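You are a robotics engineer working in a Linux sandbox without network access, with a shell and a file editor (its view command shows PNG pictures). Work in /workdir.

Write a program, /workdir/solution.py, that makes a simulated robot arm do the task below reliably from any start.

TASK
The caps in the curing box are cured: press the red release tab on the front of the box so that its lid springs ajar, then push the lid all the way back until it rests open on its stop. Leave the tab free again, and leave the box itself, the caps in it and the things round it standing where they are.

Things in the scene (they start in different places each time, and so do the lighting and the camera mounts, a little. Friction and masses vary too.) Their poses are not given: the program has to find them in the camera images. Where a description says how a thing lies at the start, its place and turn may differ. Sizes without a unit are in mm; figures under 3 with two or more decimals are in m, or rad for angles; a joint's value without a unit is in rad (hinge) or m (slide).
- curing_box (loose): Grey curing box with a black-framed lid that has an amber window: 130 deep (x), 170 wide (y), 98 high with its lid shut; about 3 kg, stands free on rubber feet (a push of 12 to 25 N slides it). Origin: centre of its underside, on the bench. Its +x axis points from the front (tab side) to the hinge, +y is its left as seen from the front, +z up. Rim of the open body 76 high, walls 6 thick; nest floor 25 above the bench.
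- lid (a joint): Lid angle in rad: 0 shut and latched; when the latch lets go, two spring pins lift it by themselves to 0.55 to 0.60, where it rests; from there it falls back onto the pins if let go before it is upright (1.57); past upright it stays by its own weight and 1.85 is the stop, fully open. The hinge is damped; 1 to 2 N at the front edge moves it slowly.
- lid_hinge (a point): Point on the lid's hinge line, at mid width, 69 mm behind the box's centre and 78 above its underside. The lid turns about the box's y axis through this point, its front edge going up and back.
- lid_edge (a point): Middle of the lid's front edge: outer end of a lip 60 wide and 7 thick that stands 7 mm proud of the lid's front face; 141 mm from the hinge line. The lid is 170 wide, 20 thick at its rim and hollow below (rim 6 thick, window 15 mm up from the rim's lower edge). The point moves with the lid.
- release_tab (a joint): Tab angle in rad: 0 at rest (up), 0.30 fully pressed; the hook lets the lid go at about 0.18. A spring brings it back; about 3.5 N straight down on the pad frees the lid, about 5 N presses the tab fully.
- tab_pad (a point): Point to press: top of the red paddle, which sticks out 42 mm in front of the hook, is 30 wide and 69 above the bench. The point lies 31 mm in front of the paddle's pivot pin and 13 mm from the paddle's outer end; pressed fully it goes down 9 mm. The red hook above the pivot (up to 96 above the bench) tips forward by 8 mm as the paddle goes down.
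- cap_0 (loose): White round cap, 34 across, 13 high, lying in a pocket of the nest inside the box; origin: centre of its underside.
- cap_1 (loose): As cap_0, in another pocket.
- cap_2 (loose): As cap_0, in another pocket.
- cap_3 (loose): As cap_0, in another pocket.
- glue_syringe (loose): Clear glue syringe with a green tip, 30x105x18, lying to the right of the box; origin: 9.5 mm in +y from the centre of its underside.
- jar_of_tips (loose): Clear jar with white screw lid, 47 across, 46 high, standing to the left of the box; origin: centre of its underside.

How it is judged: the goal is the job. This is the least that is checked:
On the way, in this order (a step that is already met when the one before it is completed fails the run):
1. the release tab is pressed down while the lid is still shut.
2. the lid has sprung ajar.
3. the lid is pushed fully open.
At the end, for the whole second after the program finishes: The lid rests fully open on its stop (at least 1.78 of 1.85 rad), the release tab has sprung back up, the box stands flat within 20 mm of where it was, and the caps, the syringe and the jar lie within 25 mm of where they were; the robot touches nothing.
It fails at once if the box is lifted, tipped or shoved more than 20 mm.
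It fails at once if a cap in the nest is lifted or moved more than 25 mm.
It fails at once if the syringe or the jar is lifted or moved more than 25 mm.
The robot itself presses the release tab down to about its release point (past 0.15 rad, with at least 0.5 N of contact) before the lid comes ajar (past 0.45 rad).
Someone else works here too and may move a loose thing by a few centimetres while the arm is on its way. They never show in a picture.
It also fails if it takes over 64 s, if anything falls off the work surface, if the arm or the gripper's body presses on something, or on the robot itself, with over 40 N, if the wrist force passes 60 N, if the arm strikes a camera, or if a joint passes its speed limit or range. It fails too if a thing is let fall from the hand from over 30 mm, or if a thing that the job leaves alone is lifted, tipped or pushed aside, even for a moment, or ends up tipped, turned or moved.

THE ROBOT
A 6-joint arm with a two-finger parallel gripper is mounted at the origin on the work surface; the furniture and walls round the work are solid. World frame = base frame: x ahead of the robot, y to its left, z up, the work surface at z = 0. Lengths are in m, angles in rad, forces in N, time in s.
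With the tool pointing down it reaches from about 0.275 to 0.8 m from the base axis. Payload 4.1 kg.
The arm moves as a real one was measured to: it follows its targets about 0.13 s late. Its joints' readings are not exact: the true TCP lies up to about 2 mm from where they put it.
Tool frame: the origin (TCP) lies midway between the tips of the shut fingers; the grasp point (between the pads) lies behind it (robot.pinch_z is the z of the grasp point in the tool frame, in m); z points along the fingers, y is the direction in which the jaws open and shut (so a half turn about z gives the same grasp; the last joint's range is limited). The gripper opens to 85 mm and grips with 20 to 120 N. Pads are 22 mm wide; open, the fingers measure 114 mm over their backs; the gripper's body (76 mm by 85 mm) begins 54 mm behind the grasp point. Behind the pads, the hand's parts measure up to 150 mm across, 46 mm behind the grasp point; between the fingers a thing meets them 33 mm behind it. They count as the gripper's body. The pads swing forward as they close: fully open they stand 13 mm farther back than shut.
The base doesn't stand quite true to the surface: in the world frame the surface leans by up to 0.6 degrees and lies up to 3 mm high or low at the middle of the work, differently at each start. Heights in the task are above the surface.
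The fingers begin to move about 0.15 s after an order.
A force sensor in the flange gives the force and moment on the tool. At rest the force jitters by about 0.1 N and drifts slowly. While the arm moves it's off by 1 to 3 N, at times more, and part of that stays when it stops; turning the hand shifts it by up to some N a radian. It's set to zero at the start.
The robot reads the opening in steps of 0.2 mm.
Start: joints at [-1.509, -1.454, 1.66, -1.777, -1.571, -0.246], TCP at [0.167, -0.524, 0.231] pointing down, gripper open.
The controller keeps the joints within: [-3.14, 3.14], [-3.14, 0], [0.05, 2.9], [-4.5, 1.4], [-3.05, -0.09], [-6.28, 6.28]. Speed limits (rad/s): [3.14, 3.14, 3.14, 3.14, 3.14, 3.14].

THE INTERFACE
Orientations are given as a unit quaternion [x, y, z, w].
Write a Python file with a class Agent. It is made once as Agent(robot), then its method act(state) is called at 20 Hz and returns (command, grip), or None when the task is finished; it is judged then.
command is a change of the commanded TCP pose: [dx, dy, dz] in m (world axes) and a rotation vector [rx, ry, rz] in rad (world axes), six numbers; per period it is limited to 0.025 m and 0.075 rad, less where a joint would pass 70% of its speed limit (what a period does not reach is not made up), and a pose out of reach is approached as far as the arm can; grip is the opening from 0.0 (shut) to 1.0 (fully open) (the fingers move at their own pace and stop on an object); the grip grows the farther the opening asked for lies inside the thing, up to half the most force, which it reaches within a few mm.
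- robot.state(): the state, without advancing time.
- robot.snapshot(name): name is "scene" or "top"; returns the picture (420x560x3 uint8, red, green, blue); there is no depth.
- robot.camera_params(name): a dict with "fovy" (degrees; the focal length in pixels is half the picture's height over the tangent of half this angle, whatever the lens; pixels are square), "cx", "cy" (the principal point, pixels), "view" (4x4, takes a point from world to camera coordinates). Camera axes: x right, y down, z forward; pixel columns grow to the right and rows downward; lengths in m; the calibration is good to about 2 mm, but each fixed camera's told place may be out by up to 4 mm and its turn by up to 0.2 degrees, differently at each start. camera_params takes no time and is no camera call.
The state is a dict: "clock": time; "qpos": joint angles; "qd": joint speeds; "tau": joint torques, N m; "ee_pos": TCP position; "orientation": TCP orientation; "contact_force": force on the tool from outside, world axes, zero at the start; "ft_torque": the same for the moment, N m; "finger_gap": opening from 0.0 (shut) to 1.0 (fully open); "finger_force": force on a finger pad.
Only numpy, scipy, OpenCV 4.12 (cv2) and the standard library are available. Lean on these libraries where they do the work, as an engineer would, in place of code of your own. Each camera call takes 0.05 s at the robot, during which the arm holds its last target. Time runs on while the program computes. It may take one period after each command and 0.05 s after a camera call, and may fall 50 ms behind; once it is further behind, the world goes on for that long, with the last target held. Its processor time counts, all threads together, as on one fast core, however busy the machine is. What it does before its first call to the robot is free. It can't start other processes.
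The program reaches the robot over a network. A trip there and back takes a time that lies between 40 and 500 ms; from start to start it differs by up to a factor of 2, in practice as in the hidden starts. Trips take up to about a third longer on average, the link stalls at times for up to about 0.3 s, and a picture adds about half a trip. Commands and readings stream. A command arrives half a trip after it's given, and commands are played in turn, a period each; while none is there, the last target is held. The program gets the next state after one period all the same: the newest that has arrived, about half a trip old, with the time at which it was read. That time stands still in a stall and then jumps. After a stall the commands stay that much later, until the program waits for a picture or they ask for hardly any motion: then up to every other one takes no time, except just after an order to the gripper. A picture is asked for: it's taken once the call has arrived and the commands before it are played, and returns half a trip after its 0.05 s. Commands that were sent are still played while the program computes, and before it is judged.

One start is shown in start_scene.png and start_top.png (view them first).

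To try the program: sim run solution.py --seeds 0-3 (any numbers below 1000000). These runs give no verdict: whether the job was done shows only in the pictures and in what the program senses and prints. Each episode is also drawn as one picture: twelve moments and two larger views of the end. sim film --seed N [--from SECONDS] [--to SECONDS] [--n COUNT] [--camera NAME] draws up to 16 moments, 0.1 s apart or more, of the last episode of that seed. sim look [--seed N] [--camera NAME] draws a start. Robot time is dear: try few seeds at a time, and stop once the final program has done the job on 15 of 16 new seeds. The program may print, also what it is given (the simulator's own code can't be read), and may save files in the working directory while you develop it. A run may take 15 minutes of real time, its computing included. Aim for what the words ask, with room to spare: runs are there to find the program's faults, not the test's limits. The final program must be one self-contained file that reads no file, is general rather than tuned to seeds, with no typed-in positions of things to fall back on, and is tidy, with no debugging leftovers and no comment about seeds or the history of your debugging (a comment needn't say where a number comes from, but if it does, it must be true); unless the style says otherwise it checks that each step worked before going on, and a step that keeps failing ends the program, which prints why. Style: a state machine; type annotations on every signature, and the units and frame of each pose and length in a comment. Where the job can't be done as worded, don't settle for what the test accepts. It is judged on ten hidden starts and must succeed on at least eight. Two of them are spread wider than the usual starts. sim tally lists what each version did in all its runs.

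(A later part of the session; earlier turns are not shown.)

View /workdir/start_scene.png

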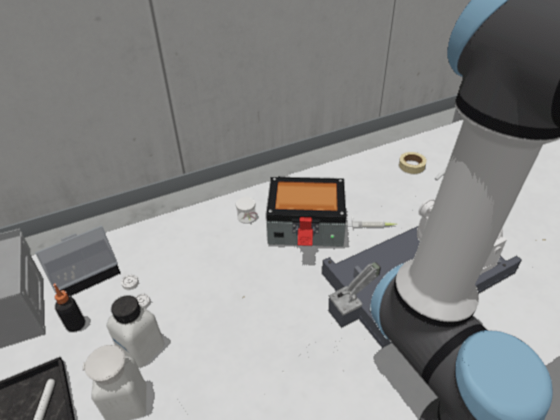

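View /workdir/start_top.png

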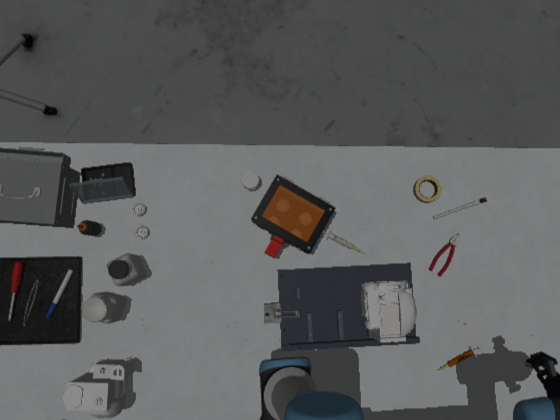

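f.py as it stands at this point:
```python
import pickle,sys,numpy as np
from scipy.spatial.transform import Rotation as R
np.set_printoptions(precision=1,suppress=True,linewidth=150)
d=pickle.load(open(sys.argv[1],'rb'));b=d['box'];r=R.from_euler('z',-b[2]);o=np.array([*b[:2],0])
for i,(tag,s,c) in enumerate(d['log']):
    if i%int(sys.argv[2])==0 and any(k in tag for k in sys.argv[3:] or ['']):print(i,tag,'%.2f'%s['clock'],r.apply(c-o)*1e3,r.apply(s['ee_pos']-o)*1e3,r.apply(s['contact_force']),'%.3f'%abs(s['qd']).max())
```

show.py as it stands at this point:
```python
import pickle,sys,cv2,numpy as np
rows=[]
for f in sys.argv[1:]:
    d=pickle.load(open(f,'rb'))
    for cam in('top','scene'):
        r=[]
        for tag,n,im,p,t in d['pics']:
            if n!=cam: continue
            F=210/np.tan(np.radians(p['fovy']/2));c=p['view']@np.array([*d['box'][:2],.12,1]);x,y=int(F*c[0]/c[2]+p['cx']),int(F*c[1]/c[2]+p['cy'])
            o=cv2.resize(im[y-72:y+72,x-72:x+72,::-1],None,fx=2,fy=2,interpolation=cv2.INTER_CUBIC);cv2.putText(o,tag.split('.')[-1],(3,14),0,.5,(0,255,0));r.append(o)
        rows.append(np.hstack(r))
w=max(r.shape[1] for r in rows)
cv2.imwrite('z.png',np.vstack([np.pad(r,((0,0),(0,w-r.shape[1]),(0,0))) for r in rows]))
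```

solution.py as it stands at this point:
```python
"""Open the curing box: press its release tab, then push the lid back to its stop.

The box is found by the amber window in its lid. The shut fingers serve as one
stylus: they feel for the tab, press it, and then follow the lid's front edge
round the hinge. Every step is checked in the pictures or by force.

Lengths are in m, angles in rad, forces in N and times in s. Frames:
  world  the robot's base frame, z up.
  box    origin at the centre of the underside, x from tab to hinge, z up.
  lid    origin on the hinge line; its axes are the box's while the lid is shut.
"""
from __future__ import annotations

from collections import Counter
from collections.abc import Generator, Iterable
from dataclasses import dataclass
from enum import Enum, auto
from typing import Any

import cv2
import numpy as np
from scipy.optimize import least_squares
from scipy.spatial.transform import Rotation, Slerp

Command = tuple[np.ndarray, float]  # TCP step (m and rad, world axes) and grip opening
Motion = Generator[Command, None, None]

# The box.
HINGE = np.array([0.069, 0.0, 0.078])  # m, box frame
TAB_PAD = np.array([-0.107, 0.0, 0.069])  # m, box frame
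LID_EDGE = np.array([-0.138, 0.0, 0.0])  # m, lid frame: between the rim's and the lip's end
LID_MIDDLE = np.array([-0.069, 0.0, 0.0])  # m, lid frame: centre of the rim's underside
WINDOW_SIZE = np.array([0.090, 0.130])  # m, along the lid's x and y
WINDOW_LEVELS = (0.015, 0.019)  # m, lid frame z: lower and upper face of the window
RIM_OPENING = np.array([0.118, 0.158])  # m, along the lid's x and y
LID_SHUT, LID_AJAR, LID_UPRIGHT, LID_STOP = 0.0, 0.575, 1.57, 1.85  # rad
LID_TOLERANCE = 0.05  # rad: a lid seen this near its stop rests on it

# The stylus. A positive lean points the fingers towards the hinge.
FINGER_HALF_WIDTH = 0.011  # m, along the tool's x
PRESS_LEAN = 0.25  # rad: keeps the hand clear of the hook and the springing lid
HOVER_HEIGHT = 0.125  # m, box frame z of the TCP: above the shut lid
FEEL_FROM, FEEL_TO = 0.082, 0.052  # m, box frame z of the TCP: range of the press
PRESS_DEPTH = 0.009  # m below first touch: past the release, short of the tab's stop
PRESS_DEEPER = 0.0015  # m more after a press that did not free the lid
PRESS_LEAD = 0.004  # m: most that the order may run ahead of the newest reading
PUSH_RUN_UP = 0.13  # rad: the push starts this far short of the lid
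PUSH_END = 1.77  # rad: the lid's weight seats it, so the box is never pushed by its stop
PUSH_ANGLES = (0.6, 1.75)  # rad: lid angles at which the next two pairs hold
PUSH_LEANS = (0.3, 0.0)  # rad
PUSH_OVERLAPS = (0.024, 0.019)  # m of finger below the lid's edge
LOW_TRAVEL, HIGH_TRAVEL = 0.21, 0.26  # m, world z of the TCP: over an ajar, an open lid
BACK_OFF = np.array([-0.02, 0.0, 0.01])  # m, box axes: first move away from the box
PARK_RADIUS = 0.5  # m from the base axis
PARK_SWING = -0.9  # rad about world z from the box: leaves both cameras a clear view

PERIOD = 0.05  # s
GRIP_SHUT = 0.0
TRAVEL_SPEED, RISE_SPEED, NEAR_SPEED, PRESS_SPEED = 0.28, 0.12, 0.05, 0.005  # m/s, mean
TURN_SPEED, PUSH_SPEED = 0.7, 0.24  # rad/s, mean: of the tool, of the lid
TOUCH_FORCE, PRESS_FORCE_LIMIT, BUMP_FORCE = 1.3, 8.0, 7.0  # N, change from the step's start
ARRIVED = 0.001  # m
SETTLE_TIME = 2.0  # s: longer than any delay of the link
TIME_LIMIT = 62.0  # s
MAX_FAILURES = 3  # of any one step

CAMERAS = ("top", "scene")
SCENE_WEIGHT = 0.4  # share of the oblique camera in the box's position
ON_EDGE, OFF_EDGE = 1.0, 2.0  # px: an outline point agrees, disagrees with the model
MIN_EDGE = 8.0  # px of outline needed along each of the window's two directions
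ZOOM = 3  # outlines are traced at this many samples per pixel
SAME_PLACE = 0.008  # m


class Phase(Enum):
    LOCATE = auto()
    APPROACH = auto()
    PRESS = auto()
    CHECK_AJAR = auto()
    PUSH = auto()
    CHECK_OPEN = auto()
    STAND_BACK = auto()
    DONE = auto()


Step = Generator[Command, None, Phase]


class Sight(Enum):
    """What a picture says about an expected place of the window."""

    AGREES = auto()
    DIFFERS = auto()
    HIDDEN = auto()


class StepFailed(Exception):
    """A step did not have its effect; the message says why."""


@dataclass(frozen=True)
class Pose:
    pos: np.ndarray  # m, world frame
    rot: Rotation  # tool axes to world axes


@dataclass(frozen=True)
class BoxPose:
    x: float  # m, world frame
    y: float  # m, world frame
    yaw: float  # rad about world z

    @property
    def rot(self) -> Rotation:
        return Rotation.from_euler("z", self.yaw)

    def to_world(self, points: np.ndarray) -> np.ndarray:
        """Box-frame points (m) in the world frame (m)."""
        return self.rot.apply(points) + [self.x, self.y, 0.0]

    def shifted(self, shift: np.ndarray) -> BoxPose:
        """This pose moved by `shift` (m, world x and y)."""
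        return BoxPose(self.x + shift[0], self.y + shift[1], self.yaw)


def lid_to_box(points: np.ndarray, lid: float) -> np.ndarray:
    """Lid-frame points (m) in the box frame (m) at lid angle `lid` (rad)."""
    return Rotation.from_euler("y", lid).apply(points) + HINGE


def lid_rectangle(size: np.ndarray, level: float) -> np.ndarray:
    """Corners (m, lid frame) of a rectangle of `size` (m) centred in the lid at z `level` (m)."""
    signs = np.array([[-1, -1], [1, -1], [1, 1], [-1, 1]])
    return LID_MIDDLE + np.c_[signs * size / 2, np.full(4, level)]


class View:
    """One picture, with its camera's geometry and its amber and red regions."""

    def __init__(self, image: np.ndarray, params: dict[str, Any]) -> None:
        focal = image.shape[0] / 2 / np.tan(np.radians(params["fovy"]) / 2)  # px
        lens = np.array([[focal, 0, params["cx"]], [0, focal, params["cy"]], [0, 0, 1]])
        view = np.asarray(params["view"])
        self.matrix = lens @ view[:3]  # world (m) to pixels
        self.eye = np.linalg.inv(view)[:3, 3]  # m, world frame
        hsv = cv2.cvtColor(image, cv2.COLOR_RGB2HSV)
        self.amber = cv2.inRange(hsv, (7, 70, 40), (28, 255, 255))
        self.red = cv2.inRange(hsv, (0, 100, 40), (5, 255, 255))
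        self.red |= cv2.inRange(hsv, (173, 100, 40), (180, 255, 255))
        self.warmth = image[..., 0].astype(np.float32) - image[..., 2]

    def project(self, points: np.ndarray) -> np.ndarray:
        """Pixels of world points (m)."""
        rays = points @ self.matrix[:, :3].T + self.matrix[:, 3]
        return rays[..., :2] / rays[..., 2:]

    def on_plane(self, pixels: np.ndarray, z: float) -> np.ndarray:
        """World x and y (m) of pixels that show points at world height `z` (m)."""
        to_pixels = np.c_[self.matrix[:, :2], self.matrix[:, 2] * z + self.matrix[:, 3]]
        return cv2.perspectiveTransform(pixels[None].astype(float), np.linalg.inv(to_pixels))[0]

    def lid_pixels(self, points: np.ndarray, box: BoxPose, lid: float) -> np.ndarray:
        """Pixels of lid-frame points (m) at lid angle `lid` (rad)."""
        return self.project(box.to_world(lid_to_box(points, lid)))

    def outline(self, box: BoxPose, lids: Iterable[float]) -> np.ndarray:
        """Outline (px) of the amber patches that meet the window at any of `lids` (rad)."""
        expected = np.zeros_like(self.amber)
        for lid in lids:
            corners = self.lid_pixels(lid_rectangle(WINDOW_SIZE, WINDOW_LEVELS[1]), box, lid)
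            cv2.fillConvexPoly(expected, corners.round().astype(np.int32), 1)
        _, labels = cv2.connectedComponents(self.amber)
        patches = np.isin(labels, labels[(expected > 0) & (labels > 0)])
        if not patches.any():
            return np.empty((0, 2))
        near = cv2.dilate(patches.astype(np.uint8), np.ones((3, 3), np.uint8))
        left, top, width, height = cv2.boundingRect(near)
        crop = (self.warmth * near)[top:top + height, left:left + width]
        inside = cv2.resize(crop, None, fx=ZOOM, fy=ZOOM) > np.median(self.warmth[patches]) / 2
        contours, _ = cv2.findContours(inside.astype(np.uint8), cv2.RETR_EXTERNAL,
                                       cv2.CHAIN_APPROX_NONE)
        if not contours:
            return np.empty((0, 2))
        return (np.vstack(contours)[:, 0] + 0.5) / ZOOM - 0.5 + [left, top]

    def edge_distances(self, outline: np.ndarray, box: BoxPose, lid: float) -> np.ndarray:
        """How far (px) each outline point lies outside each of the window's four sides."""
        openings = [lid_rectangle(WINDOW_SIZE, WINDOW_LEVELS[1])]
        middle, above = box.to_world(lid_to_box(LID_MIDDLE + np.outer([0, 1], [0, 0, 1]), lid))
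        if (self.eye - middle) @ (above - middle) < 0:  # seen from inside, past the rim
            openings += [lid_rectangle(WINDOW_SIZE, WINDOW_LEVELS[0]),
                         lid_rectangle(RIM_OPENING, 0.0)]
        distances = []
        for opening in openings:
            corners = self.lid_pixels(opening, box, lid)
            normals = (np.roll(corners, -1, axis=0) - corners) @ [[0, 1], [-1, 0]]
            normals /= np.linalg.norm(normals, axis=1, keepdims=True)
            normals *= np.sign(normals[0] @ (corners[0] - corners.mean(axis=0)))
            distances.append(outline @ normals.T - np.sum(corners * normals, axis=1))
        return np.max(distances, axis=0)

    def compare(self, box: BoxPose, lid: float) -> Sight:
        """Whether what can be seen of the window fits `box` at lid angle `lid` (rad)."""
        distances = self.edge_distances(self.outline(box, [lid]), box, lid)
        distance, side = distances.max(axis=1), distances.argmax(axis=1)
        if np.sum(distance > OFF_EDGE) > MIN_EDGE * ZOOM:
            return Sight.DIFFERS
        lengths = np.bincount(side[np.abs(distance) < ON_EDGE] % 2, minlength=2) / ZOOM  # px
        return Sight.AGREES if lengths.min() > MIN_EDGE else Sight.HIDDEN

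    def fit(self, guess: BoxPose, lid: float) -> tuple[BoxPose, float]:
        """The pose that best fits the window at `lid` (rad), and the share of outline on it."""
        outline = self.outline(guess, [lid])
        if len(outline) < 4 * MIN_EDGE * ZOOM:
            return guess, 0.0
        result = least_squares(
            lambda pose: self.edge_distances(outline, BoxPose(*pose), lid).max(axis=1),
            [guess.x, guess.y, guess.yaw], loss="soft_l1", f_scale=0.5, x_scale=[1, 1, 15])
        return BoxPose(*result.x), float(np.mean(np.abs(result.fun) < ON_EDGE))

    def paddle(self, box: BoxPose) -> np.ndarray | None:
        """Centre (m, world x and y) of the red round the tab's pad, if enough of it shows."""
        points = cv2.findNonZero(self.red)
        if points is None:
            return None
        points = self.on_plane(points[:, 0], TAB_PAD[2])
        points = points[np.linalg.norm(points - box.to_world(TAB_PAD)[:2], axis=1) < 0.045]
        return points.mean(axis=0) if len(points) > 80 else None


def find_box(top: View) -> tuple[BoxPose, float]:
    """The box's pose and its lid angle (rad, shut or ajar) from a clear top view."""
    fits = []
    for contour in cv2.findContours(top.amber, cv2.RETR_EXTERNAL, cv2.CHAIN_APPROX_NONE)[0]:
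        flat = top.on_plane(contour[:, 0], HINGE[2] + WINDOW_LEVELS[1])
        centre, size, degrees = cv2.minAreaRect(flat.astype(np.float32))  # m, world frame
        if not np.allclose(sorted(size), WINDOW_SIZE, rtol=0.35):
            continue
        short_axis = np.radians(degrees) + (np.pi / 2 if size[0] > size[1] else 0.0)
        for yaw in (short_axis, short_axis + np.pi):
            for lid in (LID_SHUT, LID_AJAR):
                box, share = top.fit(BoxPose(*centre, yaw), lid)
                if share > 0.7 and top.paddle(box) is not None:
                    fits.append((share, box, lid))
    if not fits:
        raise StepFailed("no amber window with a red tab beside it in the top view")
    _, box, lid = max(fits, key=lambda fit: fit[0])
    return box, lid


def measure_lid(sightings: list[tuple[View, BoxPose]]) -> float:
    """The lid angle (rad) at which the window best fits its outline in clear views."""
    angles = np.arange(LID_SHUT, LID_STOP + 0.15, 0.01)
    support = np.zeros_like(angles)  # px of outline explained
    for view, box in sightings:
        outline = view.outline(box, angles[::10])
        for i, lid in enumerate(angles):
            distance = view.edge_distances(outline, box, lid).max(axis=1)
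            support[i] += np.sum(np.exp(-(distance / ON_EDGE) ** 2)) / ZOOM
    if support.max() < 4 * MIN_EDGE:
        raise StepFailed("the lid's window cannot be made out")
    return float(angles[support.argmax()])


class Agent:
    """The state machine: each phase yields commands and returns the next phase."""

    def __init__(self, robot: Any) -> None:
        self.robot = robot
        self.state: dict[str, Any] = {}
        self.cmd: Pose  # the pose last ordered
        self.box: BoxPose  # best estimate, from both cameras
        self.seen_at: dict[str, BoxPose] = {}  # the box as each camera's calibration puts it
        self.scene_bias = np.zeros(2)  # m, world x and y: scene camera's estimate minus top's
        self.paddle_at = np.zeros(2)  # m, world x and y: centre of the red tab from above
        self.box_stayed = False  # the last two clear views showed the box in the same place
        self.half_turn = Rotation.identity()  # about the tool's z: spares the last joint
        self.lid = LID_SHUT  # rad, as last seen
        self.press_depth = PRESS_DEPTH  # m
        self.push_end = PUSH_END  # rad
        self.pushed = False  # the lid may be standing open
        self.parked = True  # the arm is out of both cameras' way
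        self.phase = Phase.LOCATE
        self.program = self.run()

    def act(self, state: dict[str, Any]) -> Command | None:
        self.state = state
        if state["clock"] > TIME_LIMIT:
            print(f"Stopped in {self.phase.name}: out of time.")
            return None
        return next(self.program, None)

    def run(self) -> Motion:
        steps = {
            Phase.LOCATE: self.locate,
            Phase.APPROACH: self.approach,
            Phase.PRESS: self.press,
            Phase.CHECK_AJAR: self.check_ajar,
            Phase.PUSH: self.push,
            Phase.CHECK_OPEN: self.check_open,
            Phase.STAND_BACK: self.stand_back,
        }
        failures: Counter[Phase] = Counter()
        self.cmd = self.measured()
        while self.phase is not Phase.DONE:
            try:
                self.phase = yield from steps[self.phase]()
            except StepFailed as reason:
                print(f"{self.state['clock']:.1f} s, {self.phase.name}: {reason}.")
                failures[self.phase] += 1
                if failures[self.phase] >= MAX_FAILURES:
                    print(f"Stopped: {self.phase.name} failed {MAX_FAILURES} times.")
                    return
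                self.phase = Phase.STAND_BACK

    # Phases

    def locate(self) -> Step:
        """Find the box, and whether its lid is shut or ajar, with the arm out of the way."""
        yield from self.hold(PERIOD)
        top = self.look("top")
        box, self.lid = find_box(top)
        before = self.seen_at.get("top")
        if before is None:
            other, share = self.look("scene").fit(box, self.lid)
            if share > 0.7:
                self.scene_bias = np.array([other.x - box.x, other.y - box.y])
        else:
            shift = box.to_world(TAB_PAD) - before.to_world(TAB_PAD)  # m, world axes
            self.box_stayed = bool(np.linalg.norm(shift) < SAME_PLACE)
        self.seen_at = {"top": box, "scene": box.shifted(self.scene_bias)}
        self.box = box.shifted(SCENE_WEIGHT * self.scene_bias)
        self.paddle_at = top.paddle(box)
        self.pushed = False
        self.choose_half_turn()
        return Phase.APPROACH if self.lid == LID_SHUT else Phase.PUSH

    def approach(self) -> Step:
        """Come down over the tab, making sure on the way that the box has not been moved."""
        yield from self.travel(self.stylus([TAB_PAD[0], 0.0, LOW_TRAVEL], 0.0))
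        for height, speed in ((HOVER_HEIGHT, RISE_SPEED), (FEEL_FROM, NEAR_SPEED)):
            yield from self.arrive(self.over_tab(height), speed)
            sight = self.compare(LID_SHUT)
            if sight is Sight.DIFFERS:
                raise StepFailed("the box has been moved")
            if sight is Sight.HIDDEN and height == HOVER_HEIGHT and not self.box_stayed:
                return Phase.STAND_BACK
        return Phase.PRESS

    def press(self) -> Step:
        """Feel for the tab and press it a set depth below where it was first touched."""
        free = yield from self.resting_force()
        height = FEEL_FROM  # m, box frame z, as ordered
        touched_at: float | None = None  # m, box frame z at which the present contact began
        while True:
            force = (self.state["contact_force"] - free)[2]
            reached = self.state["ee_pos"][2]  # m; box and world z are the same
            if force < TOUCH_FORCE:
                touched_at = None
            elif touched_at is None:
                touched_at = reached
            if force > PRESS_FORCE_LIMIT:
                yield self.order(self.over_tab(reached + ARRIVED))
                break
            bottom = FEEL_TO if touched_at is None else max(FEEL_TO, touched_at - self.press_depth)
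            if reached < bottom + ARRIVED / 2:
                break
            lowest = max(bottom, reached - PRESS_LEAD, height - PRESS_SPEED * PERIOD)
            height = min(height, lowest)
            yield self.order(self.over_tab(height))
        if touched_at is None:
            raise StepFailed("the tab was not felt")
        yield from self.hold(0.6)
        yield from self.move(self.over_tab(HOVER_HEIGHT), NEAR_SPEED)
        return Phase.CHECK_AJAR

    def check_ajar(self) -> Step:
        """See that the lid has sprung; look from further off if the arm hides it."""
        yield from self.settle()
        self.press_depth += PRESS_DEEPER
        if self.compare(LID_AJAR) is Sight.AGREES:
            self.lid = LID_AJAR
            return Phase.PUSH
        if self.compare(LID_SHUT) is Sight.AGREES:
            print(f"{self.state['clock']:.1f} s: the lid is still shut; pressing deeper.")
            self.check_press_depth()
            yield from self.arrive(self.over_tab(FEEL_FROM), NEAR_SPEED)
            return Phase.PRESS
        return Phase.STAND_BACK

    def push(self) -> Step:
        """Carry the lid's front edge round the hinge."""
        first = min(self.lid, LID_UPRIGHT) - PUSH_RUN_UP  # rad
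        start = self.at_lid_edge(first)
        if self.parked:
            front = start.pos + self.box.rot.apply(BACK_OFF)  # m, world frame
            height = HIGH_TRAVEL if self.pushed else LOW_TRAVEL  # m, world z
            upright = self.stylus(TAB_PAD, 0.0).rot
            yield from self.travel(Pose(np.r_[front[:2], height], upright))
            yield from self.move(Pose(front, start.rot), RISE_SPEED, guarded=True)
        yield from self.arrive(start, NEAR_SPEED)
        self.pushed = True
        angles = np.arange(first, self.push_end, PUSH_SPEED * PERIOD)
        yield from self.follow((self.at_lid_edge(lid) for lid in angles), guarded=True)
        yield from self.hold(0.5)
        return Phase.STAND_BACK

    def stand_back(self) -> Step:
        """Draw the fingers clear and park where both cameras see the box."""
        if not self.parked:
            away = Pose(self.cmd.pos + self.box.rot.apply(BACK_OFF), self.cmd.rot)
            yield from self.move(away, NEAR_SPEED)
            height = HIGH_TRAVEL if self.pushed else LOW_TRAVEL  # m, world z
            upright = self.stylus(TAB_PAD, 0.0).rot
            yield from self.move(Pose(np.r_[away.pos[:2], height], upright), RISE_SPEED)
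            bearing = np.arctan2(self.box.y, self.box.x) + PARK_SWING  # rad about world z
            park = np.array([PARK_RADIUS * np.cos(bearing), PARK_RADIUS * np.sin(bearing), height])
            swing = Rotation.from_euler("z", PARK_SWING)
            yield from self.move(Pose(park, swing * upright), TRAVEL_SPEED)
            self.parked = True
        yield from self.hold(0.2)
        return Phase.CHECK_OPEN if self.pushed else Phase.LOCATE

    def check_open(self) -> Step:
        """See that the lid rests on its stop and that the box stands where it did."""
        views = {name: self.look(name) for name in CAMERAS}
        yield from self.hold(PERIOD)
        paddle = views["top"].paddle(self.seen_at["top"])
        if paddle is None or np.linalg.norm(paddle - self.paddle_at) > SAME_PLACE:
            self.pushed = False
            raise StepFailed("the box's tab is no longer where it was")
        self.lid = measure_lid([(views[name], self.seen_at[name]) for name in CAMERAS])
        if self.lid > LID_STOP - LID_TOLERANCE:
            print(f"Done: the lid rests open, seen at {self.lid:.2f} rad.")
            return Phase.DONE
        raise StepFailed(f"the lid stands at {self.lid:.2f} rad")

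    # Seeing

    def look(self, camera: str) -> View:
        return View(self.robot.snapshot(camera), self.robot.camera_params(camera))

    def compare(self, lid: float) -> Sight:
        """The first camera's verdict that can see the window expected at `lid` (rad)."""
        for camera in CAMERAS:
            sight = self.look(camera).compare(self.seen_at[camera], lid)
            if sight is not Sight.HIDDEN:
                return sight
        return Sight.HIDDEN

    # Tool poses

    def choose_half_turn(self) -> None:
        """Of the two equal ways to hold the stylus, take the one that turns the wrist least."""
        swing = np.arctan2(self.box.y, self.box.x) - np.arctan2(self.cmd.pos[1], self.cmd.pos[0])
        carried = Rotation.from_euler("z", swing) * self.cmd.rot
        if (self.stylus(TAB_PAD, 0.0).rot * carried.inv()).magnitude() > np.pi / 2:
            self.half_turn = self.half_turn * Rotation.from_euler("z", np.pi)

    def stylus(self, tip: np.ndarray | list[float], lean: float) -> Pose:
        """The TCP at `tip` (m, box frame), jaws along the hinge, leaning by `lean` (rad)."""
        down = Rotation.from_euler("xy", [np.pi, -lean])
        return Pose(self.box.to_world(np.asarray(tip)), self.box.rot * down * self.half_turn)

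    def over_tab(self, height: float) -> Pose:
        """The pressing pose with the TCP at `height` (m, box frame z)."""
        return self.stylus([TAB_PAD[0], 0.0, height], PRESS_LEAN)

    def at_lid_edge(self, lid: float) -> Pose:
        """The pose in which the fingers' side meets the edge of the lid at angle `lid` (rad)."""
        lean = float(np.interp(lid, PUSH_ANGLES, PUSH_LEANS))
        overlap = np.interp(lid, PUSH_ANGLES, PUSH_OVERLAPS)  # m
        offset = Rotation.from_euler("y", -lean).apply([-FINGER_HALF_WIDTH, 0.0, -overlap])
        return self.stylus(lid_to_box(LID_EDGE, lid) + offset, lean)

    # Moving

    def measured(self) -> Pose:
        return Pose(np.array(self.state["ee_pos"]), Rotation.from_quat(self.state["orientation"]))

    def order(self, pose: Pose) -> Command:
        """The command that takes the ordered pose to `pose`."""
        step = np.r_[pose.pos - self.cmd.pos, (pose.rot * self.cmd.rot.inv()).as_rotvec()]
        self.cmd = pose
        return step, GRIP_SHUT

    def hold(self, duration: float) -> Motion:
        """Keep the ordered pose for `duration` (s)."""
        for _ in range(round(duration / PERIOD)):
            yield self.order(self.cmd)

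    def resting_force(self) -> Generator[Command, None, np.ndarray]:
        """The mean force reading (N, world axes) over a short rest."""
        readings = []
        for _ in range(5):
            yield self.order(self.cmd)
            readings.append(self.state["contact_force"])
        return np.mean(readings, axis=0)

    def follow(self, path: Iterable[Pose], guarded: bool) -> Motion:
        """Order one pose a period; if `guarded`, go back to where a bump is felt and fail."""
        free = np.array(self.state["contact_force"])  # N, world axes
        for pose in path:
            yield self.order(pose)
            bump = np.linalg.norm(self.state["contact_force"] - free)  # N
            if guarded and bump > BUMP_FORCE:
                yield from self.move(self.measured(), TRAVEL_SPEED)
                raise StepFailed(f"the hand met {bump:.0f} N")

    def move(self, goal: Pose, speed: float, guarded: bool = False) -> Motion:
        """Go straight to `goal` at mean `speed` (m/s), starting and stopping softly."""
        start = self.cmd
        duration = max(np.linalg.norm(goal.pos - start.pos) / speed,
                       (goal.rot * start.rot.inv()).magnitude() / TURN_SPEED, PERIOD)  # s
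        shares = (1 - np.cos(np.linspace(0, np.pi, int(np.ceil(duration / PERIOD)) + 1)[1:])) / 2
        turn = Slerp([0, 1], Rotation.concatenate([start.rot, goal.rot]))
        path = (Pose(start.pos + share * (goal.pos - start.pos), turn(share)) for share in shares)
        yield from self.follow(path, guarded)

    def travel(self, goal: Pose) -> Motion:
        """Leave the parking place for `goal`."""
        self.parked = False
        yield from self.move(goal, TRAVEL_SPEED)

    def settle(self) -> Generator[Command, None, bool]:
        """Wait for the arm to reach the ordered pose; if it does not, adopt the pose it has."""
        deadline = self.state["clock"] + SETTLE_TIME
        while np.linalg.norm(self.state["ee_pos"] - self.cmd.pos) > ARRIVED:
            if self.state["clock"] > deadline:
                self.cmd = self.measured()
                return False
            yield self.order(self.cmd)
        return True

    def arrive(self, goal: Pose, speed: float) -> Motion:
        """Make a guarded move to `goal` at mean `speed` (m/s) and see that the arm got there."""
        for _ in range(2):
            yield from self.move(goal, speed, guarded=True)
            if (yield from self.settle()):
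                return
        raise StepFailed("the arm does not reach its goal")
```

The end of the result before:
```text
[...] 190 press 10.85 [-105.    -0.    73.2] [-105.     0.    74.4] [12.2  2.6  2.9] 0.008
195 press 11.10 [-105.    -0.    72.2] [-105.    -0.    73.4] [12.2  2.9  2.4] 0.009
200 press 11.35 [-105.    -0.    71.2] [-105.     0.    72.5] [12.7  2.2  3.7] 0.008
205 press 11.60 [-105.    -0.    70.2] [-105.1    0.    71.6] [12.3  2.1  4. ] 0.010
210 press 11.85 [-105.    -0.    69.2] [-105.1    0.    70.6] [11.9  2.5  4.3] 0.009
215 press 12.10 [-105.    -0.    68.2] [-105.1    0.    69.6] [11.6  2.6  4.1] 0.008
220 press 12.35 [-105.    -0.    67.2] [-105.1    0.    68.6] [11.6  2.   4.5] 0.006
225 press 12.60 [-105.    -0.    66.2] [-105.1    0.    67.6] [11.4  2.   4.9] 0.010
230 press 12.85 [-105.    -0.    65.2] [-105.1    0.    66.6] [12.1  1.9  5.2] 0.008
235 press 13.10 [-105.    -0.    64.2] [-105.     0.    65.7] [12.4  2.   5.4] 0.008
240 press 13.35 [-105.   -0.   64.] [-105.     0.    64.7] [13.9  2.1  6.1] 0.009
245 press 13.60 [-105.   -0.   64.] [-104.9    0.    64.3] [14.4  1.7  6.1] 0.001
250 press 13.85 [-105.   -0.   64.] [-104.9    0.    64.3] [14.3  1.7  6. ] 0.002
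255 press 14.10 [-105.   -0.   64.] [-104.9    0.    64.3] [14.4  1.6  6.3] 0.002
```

```bash
cd /workdir; python3 - <<'E'
s=open('solution.py').read()
s=s.replace('''    """A step did not have its effect; the message says why."""
''','''    """A step did not have its effect: why, and the phase in which to try again."""

    def __init__(self, reason: str, resume: Phase = Phase.STAND_BACK) -> None:
        super().__init__(reason)
        self.resume = resume
''')
s=s.replace('''                if failures[self.phase] >= MAX_FAILURES:
                    print(f"Stopped: {self.phase.name} failed {MAX_FAILURES} times.")
                    return
                self.phase = Phase.STAND_BACK
''','''                if failures[self.phase] >= MAX_FAILURES or reason.resume is Phase.DONE:
                    print(f"Stopped: {self.phase.name} keeps failing.")
                    yield from self.stand_back()
                    return
                self.phase = reason.resume
''')
s=s.replace('''        self.press_depth = PRESS_DEPTH  # m
        self.push_end = PUSH_END  # rad
''','''        self.presses = 0
''').replace('self.push_end','PUSH_END')
s=s.replace('''        free = yield from self.resting_force()
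''','''        if self.presses >= MAX_FAILURES:
            raise StepFailed("the lid stays shut however the tab is pressed", Phase.DONE)
        depth = PRESS_DEPTH + self.presses * PRESS_DEEPER  # m
        yield from self.arrive(self.over_tab(FEEL_FROM), NEAR_SPEED)
        free = yield from self.resting_force()
''').replace('touched_at - self.press_depth','touched_at - depth')
s=s.replace('''        yield from self.hold(0.6)
''','''        self.presses += 1
        yield from self.hold(0.6)
''').replace('''        self.press_depth += PRESS_DEEPER
''','')
s=s.replace('''            print(f"{self.state['clock']:.1f} s: the lid is still shut; pressing deeper.")
            self.check_press_depth()
            yield from self.arrive(self.over_tab(FEEL_FROM), NEAR_SPEED)
            return Phase.PRESS
''','''            raise StepFailed("the lid is still shut", Phase.PRESS)
''')
s=s.replace('''        raise StepFailed(f"the lid stands at {self.lid:.2f} rad")
''','''        resume = Phase.PUSH if self.lid > LID_AJAR + LID_TOLERANCE else Phase.LOCATE
        raise StepFailed(f"the lid stands at {self.lid:.2f} rad", resume)
''')
open('solution.py','w').write(s)
E
python3 f.py data/r_1799218004167016704.pkl 2 press | head -45
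sed 's/^PRESS_DEPTH = 0.009/PRESS_DEPTH = 0.016/; s/^FEEL_FROM, FEEL_TO = 0.082, 0.052/FEEL_FROM, FEEL_TO = 0.082, 0.048/' solution.py | cat - devtail.py > dev.py; sim run dev.py --seeds 4-5
```

```text
146 press 8.65 [-105.   -0.   82.] [-105.    0.   82.] [12.1  2.4  2.2] 0.002
148 press 8.75 [-105.    -0.    81.6] [-105.    0.   82.] [12.2  2.3  2.2] 0.002
150 press 8.85 [-105.    -0.    81.2] [-105.   -0.   82.] [12.   2.3  2.3] 0.004
152 press 8.95 [-105.    -0.    80.8] [-105.     0.    81.9] [12.5  2.3  2.4] 0.006
154 press 9.05 [-105.    -0.    80.4] [-105.     0.    81.6] [12.7  2.7  2.2] 0.008
156 press 9.15 [-105.   -0.   80.] [-105.    -0.    81.2] [12.4  2.6  2.4] 0.008
158 press 9.25 [-105.    -0.    79.6] [-105.     0.    80.8] [12.5  2.5  2.7] 0.008
160 press 9.35 [-105.    -0.    79.2] [-105.    -0.    80.4] [12.   2.7  2.5] 0.007
162 press 9.45 [-105.    -0.    78.8] [-105.    0.   80.] [12.3  2.5  2.5] 0.008
164 press 9.55 [-105.    -0.    78.4] [-105.     0.    79.6] [12.1  2.8  2.3] 0.009
166 press 9.65 [-105.   -0.   78.] [-105.     0.    79.2] [12.4  3.1  2.6] 0.007
168 press 9.75 [-105.    -0.    77.6] [-105.     0.    78.8] [12.6  3.2  2.4] 0.009
170 press 9.85 [-105.    -0.    77.2] [-105.     0.    78.4] [12.1  3.1  2.8] 0.010
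172 press 9.95 [-105.    -0.    76.8] [-105.    0.   78.] [12.4  3.1  2.9] 0.010
174 press 10.05 [-105.    -0.    76.4] [-105.     0.    77.6] [12.6  2.9  2.6] 0.010
176 press 10.15 [-105.   -0.   76.] [-105.     0.    77.2] [12.   2.8  2.8] 0.007
178 press 10.25 [-105.    -0.    75.6] [-105.     0.    76.8] [12.4  2.9  2.9] 0.005
180 press 10.35 [-105.    -0.    75.2] [-105.    -0.    76.4] [12.3  3.3  2.7] 0.008
182 press 10.45 [-105.    -0.    74.8] [-105.    0.   76.] [12.   2.7  2.5] 0.010
184 press 10.55 [-105.    -0.    74.4] [-105.     0.    75.6] [12.   2.7  2.7] 0.010
186 press 10.65 [-105.   -0.   74.] [-105.    -0.    75.2] [11.9  2.9  2.9] 0.007
188 press 10.75 [-105.    -0.    73.6] [-105.     0.    74.8] [12.3  2.7  2.9] 0.007
190 press 10.85 [-105.    -0.    73.2] [-105.     0.    74.4] [12.2  2.6  2.9] 0.008
192 press 10.95 [-105.    -0.    72.8] [-105.    0.   74.] [11.9  2.6  2.7] 0.010
194 press 11.05 [-105.    -0.    72.4] [-105.     0.    73.6] [11.8  2.6  2.6] 0.009
196 press 11.15 [-105.   -0.   72.] [-105.     0.    73.2] [12.3  2.6  2.2] 0.008
198 press 11.25 [-105.    -0.    71.6] [-105.    -0.    72.8] [12.4  2.6  2.3] 0.009
200 press 11.35 [-105.    -0.    71.2] [-105.     0.    72.5] [12.7  2.2  3.7] 0.008
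202 press 11.45 [-105.    -0.    70.8] [-105.1    0.    72.1] [12.5  2.3  3.7] 0.010
204 press 11.55 [-105.    -0.    70.4] [-105.1    0.    71.8] [12.   2.1  3.9] 0.007
206 press 11.65 [-105.   -0.   70.] [-105.1    0.    71.4] [12.1  2.1  4.4] 0.007
208 press 11.75 [-105.    -0.    69.6] [-105.1    0.    71. ] [11.9  2.7  4.2] 0.007
210 press 11.85 [-105.    -0.    69.2] [-105.1    0.    70.6] [11.9  2.5  4.3] 0.009
212 press 11.95 [-105.    -0.    68.8] [-105.1    0.    70.2] [11.2  2.7  4. ] 0.010
214 press 12.05 [-105.    -0.    68.4] [-105.1    0.    69.8] [11.7  2.4  3.9] 0.007
216 press 12.15 [-105.   -0.   68.] [-105.1    0.    69.4] [11.3  2.6  4.2] 0.009
218 press 12.25 [-105.    -0.    67.6] [-105.1    0.    69. ] [11.4  2.1  4.4] 0.008
220 press 12.35 [-105.    -0.    67.2] [-105.1    0.    68.6] [11.6  2.   4.5] 0.006
222 press 12.45 [-105.    -0.    66.8] [-105.1    0.    68.2] [12.1  1.9  4.8] 0.006
224 press 12.55 [-105.    -0.    66.4] [-105.1    0.    67.8] [11.7  2.   5. ] 0.008
226 press 12.65 [-105.   -0.   66.] [-105.1    0.    67.4] [11.7  2.   4.9] 0.006
228 press 12.75 [-105.    -0.    65.6] [-105.1    0.    67. ] [12.2  1.9  5.2] 0.007
230 press 12.85 [-105.    -0.    65.2] [-105.1    0.    66.6] [12.1  1.9  5.2] 0.008
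232 press 12.95 [-105.    -0.    64.8] [-105.     0.    66.3] [12.5  2.2  5.4] 0.008
234 press 13.05 [-105.    -0.    64.4] [-105.     0.    65.9] [12.7  2.3  5.6] 0.009
seed 4: ran (25.14 s, 0.05 s of it while the program computed)
  peaks (forces smoothed over 0.04 s; joint_speed as a share of its limit): {'wrist_N': 13.04, 'joint_speed': 0.31}
  printed:
    Done: the lid rests open, seen at 1.84 rad.
    /workdir/data/r_1799218279593328233.pkl
seed 5: ran (25.51 s, 0.06 s of it while the program computed)
  peaks (forces smoothed over 0.04 s; joint_speed as a share of its limit): {'wrist_N': 16.18, 'joint_speed': 0.37}
  printed:
    Done: the lid rests open, seen at 1.85 rad.
    /workdir/data/r_1799218276467135184.pkl
seed 4 drawn, picture: /workdir/pics/film_9_4.png
seed 5 drawn, picture: /workdir/pics/film_9_5.png
2 run
```

```bash
cd /workdir; for f in data/r_1799218279593328233.pkl data/r_1799218276467135184.pkl; do python3 f.py $f 3 PRESS | cut -c1-120| head -48; echo; done; python3 show.py data/r_1799218279593328233.pkl data/r_1799218276467135184.pkl
```

View /workdir/pics/film_9_4.png

```text
99 Phase.PRESS 5.93 [-107.   -0.   82.] [-107.    0.   82.] [-2.7 -0.7 -0.2] 0.001
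102 Phase.PRESS 6.08 [-107.   -0.   82.] [-107.    0.   82.] [-2.9 -0.7 -0.3] 0.003
105 Phase.PRESS 6.23 [-107.    -0.    81.2] [-107.    0.   82.] [-2.9 -0.6 -0.3] 0.003
108 Phase.PRESS 6.38 [-107.    -0.    80.5] [-107.     0.    81.8] [-3.2 -0.4 -0.1] 0.008
111 Phase.PRESS 6.53 [-107.    -0.    79.8] [-107.     0.    81.2] [-3.  -0.4 -0. ] 0.011
114 Phase.PRESS 6.68 [-107.   -0.   79.] [-107.     0.    80.4] [-3.1 -0.3  0.1] 0.011
117 Phase.PRESS 6.83 [-107.    -0.    78.2] [-107.     0.    79.7] [-3.4 -0.7  0.2] 0.013
120 Phase.PRESS 6.98 [-107.    -0.    77.5] [-107.     0.    78.9] [-4.  -0.6  0.1] 0.009
123 Phase.PRESS 7.13 [-107.    -0.    76.8] [-107.     0.    78.2] [-3.8 -0.4  0.2] 0.011
126 Phase.PRESS 7.28 [-107.   -0.   76.] [-107.     0.    77.4] [-3.9 -0.9  0.2] 0.010
129 Phase.PRESS 7.43 [-107.    -0.    75.2] [-107.     0.    76.7] [-3.5 -1.   0. ] 0.015
132 Phase.PRESS 7.58 [-107.    -0.    74.5] [-107.     0.    75.9] [-3.1 -0.7 -0.4] 0.011
135 Phase.PRESS 7.73 [-107.    -0.    73.8] [-107.     0.    75.2] [-3.3 -0.7 -0.4] 0.010
138 Phase.PRESS 7.88 [-107.   -0.   73.] [-107.     0.    74.4] [-4.  -1.5 -0.5] 0.012
141 Phase.PRESS 8.03 [-107.    -0.    72.2] [-107.     0.    73.7] [-3.1 -1.6 -0.4] 0.009
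144 Phase.PRESS 8.18 [-107.    -0.    71.5] [-107.     0.    72.9] [-3.3 -1.3 -0.6] 0.011
147 Phase.PRESS 8.33 [-107.    -0.    70.8] [-107.     0.    72.2] [-2.7 -1.7 -0.2] 0.011
150 Phase.PRESS 8.48 [-107.   -0.   70.] [-107.1   -0.    71.5] [-2.7 -1.   1.3] 0.010
153 Phase.PRESS 8.63 [-107.    -0.    69.2] [-107.1   -0.    70.8] [-3.4 -0.5  1.3] 0.012
156 Phase.PRESS 8.78 [-107.    -0.    68.5] [-107.1   -0.    70.1] [-3.5 -0.7  1.8] 0.010
159 Phase.PRESS 8.93 [-107.    -0.    67.7] [-107.1   -0.    69.3] [-3.7 -0.2  1.9] 0.010
162 Phase.PRESS 9.08 [-107.   -0.   67.] [-107.1   -0.    68.6] [-3.5 -0.2  2.2] 0.011
165 Phase.PRESS 9.23 [-107.    -0.    66.2] [-107.1   -0.    67.9] [-3.5 -0.3  2.7] 0.012
168 Phase.PRESS 9.38 [-107.    -0.    65.5] [-107.1   -0.    67.2] [-2.9  0.1  2.6] 0.012
171 Phase.PRESS 9.53 [-107.    -0.    64.7] [-107.1   -0.    66.4] [-2.7  0.   3.2] 0.010
174 Phase.PRESS 9.68 [-107.   -0.   64.] [-107.    -0.    65.7] [-2.8 -0.   3.3] 0.010
177 Phase.PRESS 9.83 [-107.    -0.    63.2] [-107.    -0.    64.9] [-2.6  0.1  2.9] 0.009
180 Phase.PRESS 9.98 [-107.    -0.    62.5] [-106.9   -0.    64.2] [-2.2  0.4  3.4] 0.011
183 Phase.PRESS 10.13 [-107.    -0.    61.7] [-106.9   -0.    63.4] [-1.2  0.3  3.4] 0.012
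186 Phase.PRESS 10.28 [-107.   -0.   61.] [-106.9   -0.    62.7] [-0.9  0.3  4. ] 0.010
189 Phase.PRESS 10.43 [-107.    -0.    60.2] [-106.9   -0.1   62.1] [-0.   1.   5.8] 0.010
192 Phase.PRESS 10.58 [-107.    -0.    59.5] [-106.9   -0.1   61.4] [0.2 0.7 6.3] 0.012
195 Phase.PRESS 10.73 [-107.    -0.    61.9] [-106.9   -0.1   60.8] [0.7 1.3 9.8] 0.009
198 Phase.PRESS 10.88 [-107.    -0.    61.9] [-106.9   -0.1   60.7] [1.2 1.4 9.4] 0.024
201 Phase.PRESS 11.03 [-107.    -0.    61.9] [-106.9   -0.1   62. ] [-0.4  0.4  5.4] 0.008
204 Phase.PRESS 11.18 [-107.    -0.    61.9] [-107.    -0.1   62.2] [-1.   0.1  4.9] 0.002
207 Phase.PRESS 11.33 [-107.    -0.    62.1] [-107.    -0.1   62.2] [-0.9  0.1  4.8] 0.002
210 Phase.PRESS 11.48 [-107.    -0.    65.5] [-107.    -0.1   62.2] [-0.8 -0.1  4.8] 0.002
213 Phase.PRESS 11.63 [-107.    -0.    72.5] [-107.    -0.    62.8] [-1.9 -0.3  2.4] 0.022
216 Phase.PRESS 11.78 [-107.    -0.    82.3] [-107.2   -0.    66.4] [-4.7 -0.9  1.2] 0.074
219 Phase.PRESS 11.93 [-107.    -0.    93.4] [-107.1    0.    73.4] [-3.1 -0.4 -0.2] 0.131
222 Phase.PRESS 12.08 [-107.    -0.   104.6] [-107.    0.   83.] [-3.8 -0.8 -1.1] 0.153
225 Phase.PRESS 12.23 [-107.    -0.   114.4] [-107.    -0.    94.1] [-2.7 -0.9 -1.3] 0.163
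228 Phase.PRESS 12.38 [-107.    -0.   121.4] [-107.    -0.   105.1] [-3.3 -0.3  0.7] 0.154
231 Phase.PRESS 12.53 [-107.    -0.   124.8] [-107.    -0.   114.6] [-3.5 -0.1 -0.8] 0.122

93 Phase.PRESS 5.43 [-107.    0.   82.] [-107.   -0.   82.] [-2.  -2.5 -0. ] 0.004
96 Phase.PRESS 5.58 [-107.    0.   82.] [-107.    0.   82.] [-2.  -2.3 -0.3] 0.002
99 Phase.PRESS 5.73 [-107.     0.    81.5] [-107.    0.   82.] [-2.  -2.5 -0.3] 0.002
102 Phase.PRESS 5.88 [-107.     0.    80.8] [-107.     0.    81.9] [-2.  -2.4 -0.2] 0.008
105 Phase.PRESS 6.03 [-107.    0.   80.] [-107.     0.    81.3] [-1.9 -2.3 -0.6] 0.013
108 Phase.PRESS 6.18 [-107.     0.    79.2] [-107.     0.    80.6] [-1.9 -2.7 -0.5] 0.013
111 Phase.PRESS 6.33 [-107.     0.    78.5] [-107.    -0.    79.8] [-2.1 -2.6 -0.6] 0.015
114 Phase.PRESS 6.48 [-107.     0.    77.8] [-107.     0.    79.1] [-1.9 -2.2 -0.5] 0.016
117 Phase.PRESS 6.63 [-107.    0.   77.] [-107.     0.    78.3] [-1.9 -2.3 -0.7] 0.014
120 Phase.PRESS 6.78 [-107.     0.    76.2] [-107.     0.    77.6] [-1.8 -2.7 -0.5] 0.013
123 Phase.PRESS 6.93 [-107.     0.    75.5] [-107.     0.    76.8] [-1.8 -2.7 -0.9] 0.015
126 Phase.PRESS 7.08 [-107.     0.    74.8] [-107.     0.    76.1] [-2.2 -2.8 -1. ] 0.014
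129 Phase.PRESS 7.23 [-107.    0.   74.] [-107.     0.    75.3] [-2.3 -3.1 -1.1] 0.012
132 Phase.PRESS 7.38 [-107.     0.    73.2] [-107.     0.    74.6] [-2.1 -3.2 -1. ] 0.014
135 Phase.PRESS 7.53 [-107.     0.    72.5] [-107.     0.    73.8] [-2.3 -2.8 -0.9] 0.017
138 Phase.PRESS 7.68 [-107.     0.    71.8] [-107.     0.    73.1] [-2.6 -3.1 -1.1] 0.018
141 Phase.PRESS 7.83 [-107.    0.   71.] [-107.     0.    72.3] [-2.6 -3.  -1.1] 0.015
144 Phase.PRESS 7.98 [-107.     0.    70.2] [-107.     0.    71.6] [-2.6 -2.9 -1.1] 0.016
147 Phase.PRESS 8.13 [-107.     0.    69.5] [-107.    -0.    70.8] [-2.8 -2.4 -0.8] 0.014
150 Phase.PRESS 8.28 [-107.     0.    68.7] [-107.    -0.    70.1] [-2.7 -2.7 -0.8] 0.015
153 Phase.PRESS 8.43 [-107.    0.   68.] [-107.    -0.    69.3] [-2.1 -2.6 -0.5] 0.018
156 Phase.PRESS 8.58 [-107.     0.    67.2] [-107.     0.    68.6] [-2.1 -2.2 -0.1] 0.016
159 Phase.PRESS 8.73 [-107.     0.    66.5] [-107.     0.    67.9] [-3.1 -2.6  1. ] 0.014
162 Phase.PRESS 8.88 [-107.     0.    65.7] [-107.     0.    67.2] [-3.6 -2.8  1.6] 0.012
165 Phase.PRESS 9.03 [-107.    0.   65.] [-107.     0.    66.4] [-3.9 -3.   1.2] 0.014
168 Phase.PRESS 9.18 [-107.     0.    64.2] [-107.     0.    65.7] [-3.7 -2.6  1.8] 0.015
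171 Phase.PRESS 9.33 [-107.     0.    63.5] [-107.     0.    64.9] [-3.6 -2.6  2.3] 0.017
174 Phase.PRESS 9.48 [-107.     0.    62.7] [-107.     0.    64.2] [-3.9 -3.   2.1] 0.015
177 Phase.PRESS 9.63 [-107.    0.   62.] [-107.     0.    63.5] [-3.5 -2.8  2.3] 0.016
180 Phase.PRESS 9.78 [-107.     0.    61.2] [-107.     0.    62.7] [-3.  -2.7  2.2] 0.014
183 Phase.PRESS 9.93 [-107.     0.    60.5] [-106.9    0.1   62. ] [-3.2 -2.5  2.2] 0.014
186 Phase.PRESS 10.08 [-107.     0.    59.7] [-106.9    0.    61.3] [-2.5 -2.8  2.2] 0.014
189 Phase.PRESS 10.23 [-107.    0.   59.] [-106.8    0.    60.6] [-1.9 -2.4  2. ] 0.016
192 Phase.PRESS 10.38 [-107.     0.    58.2] [-106.8    0.1   59.9] [-1.7 -2.5  2.4] 0.015
195 Phase.PRESS 10.53 [-107.     0.    57.5] [-106.7    0.1   59.2] [-1.5 -1.9  2.5] 0.018
198 Phase.PRESS 10.68 [-107.     0.    56.7] [-106.6    0.1   58.6] [-2.4 -2.4  4.1] 0.018
201 Phase.PRESS 10.83 [-107.    0.   56.] [-106.6    0.1   57.9] [-2.1 -2.5  5.2] 0.016
204 Phase.PRESS 10.98 [-107.     0.    58.5] [-106.5    0.1   57.4] [-5.9 -3.1 11.3] 0.019
207 Phase.PRESS 11.13 [-107.     0.    58.5] [-106.5    0.1   57.5] [-3.8 -3.   6.5] 0.058
210 Phase.PRESS 11.28 [-107.     0.    58.5] [-106.7    0.1   58.8] [-2.5 -2.8  3.3] 0.010
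213 Phase.PRESS 11.43 [-107.     0.    58.5] [-106.7    0.1   58.9] [-1.8 -2.9  3. ] 0.003
216 Phase.PRESS 11.58 [-107.     0.    58.7] [-106.7    0.1   58.9] [-1.5 -2.5  2.8] 0.003
219 Phase.PRESS 11.73 [-107.    0.   62.] [-106.7    0.1   58.9] [-1.4 -2.5  3.1] 0.001
222 Phase.PRESS 11.88 [-107.     0.    68.9] [-106.8    0.    59.7] [-2.  -2.8  1.8] 0.048
225 Phase.PRESS 12.03 [-107.     0.    78.6] [-107.     0.    63.4] [-3.6 -2.8  0.9] 0.117
228 Phase.PRESS 12.18 [-107.     0.    89.8] [-107.     0.    70.7] [-1.8 -3.  -1.1] 0.172
231 Phase.PRESS 12.33 [-107.     0.   101.3] [-107.    -0.    80.5] [-3.4 -2.7 -0.9] 0.213
234 Phase.PRESS 12.48 [-107.     0.   111.6] [-107.    -0.    91.8] [-2.2 -2.  -1.6] 0.224
```

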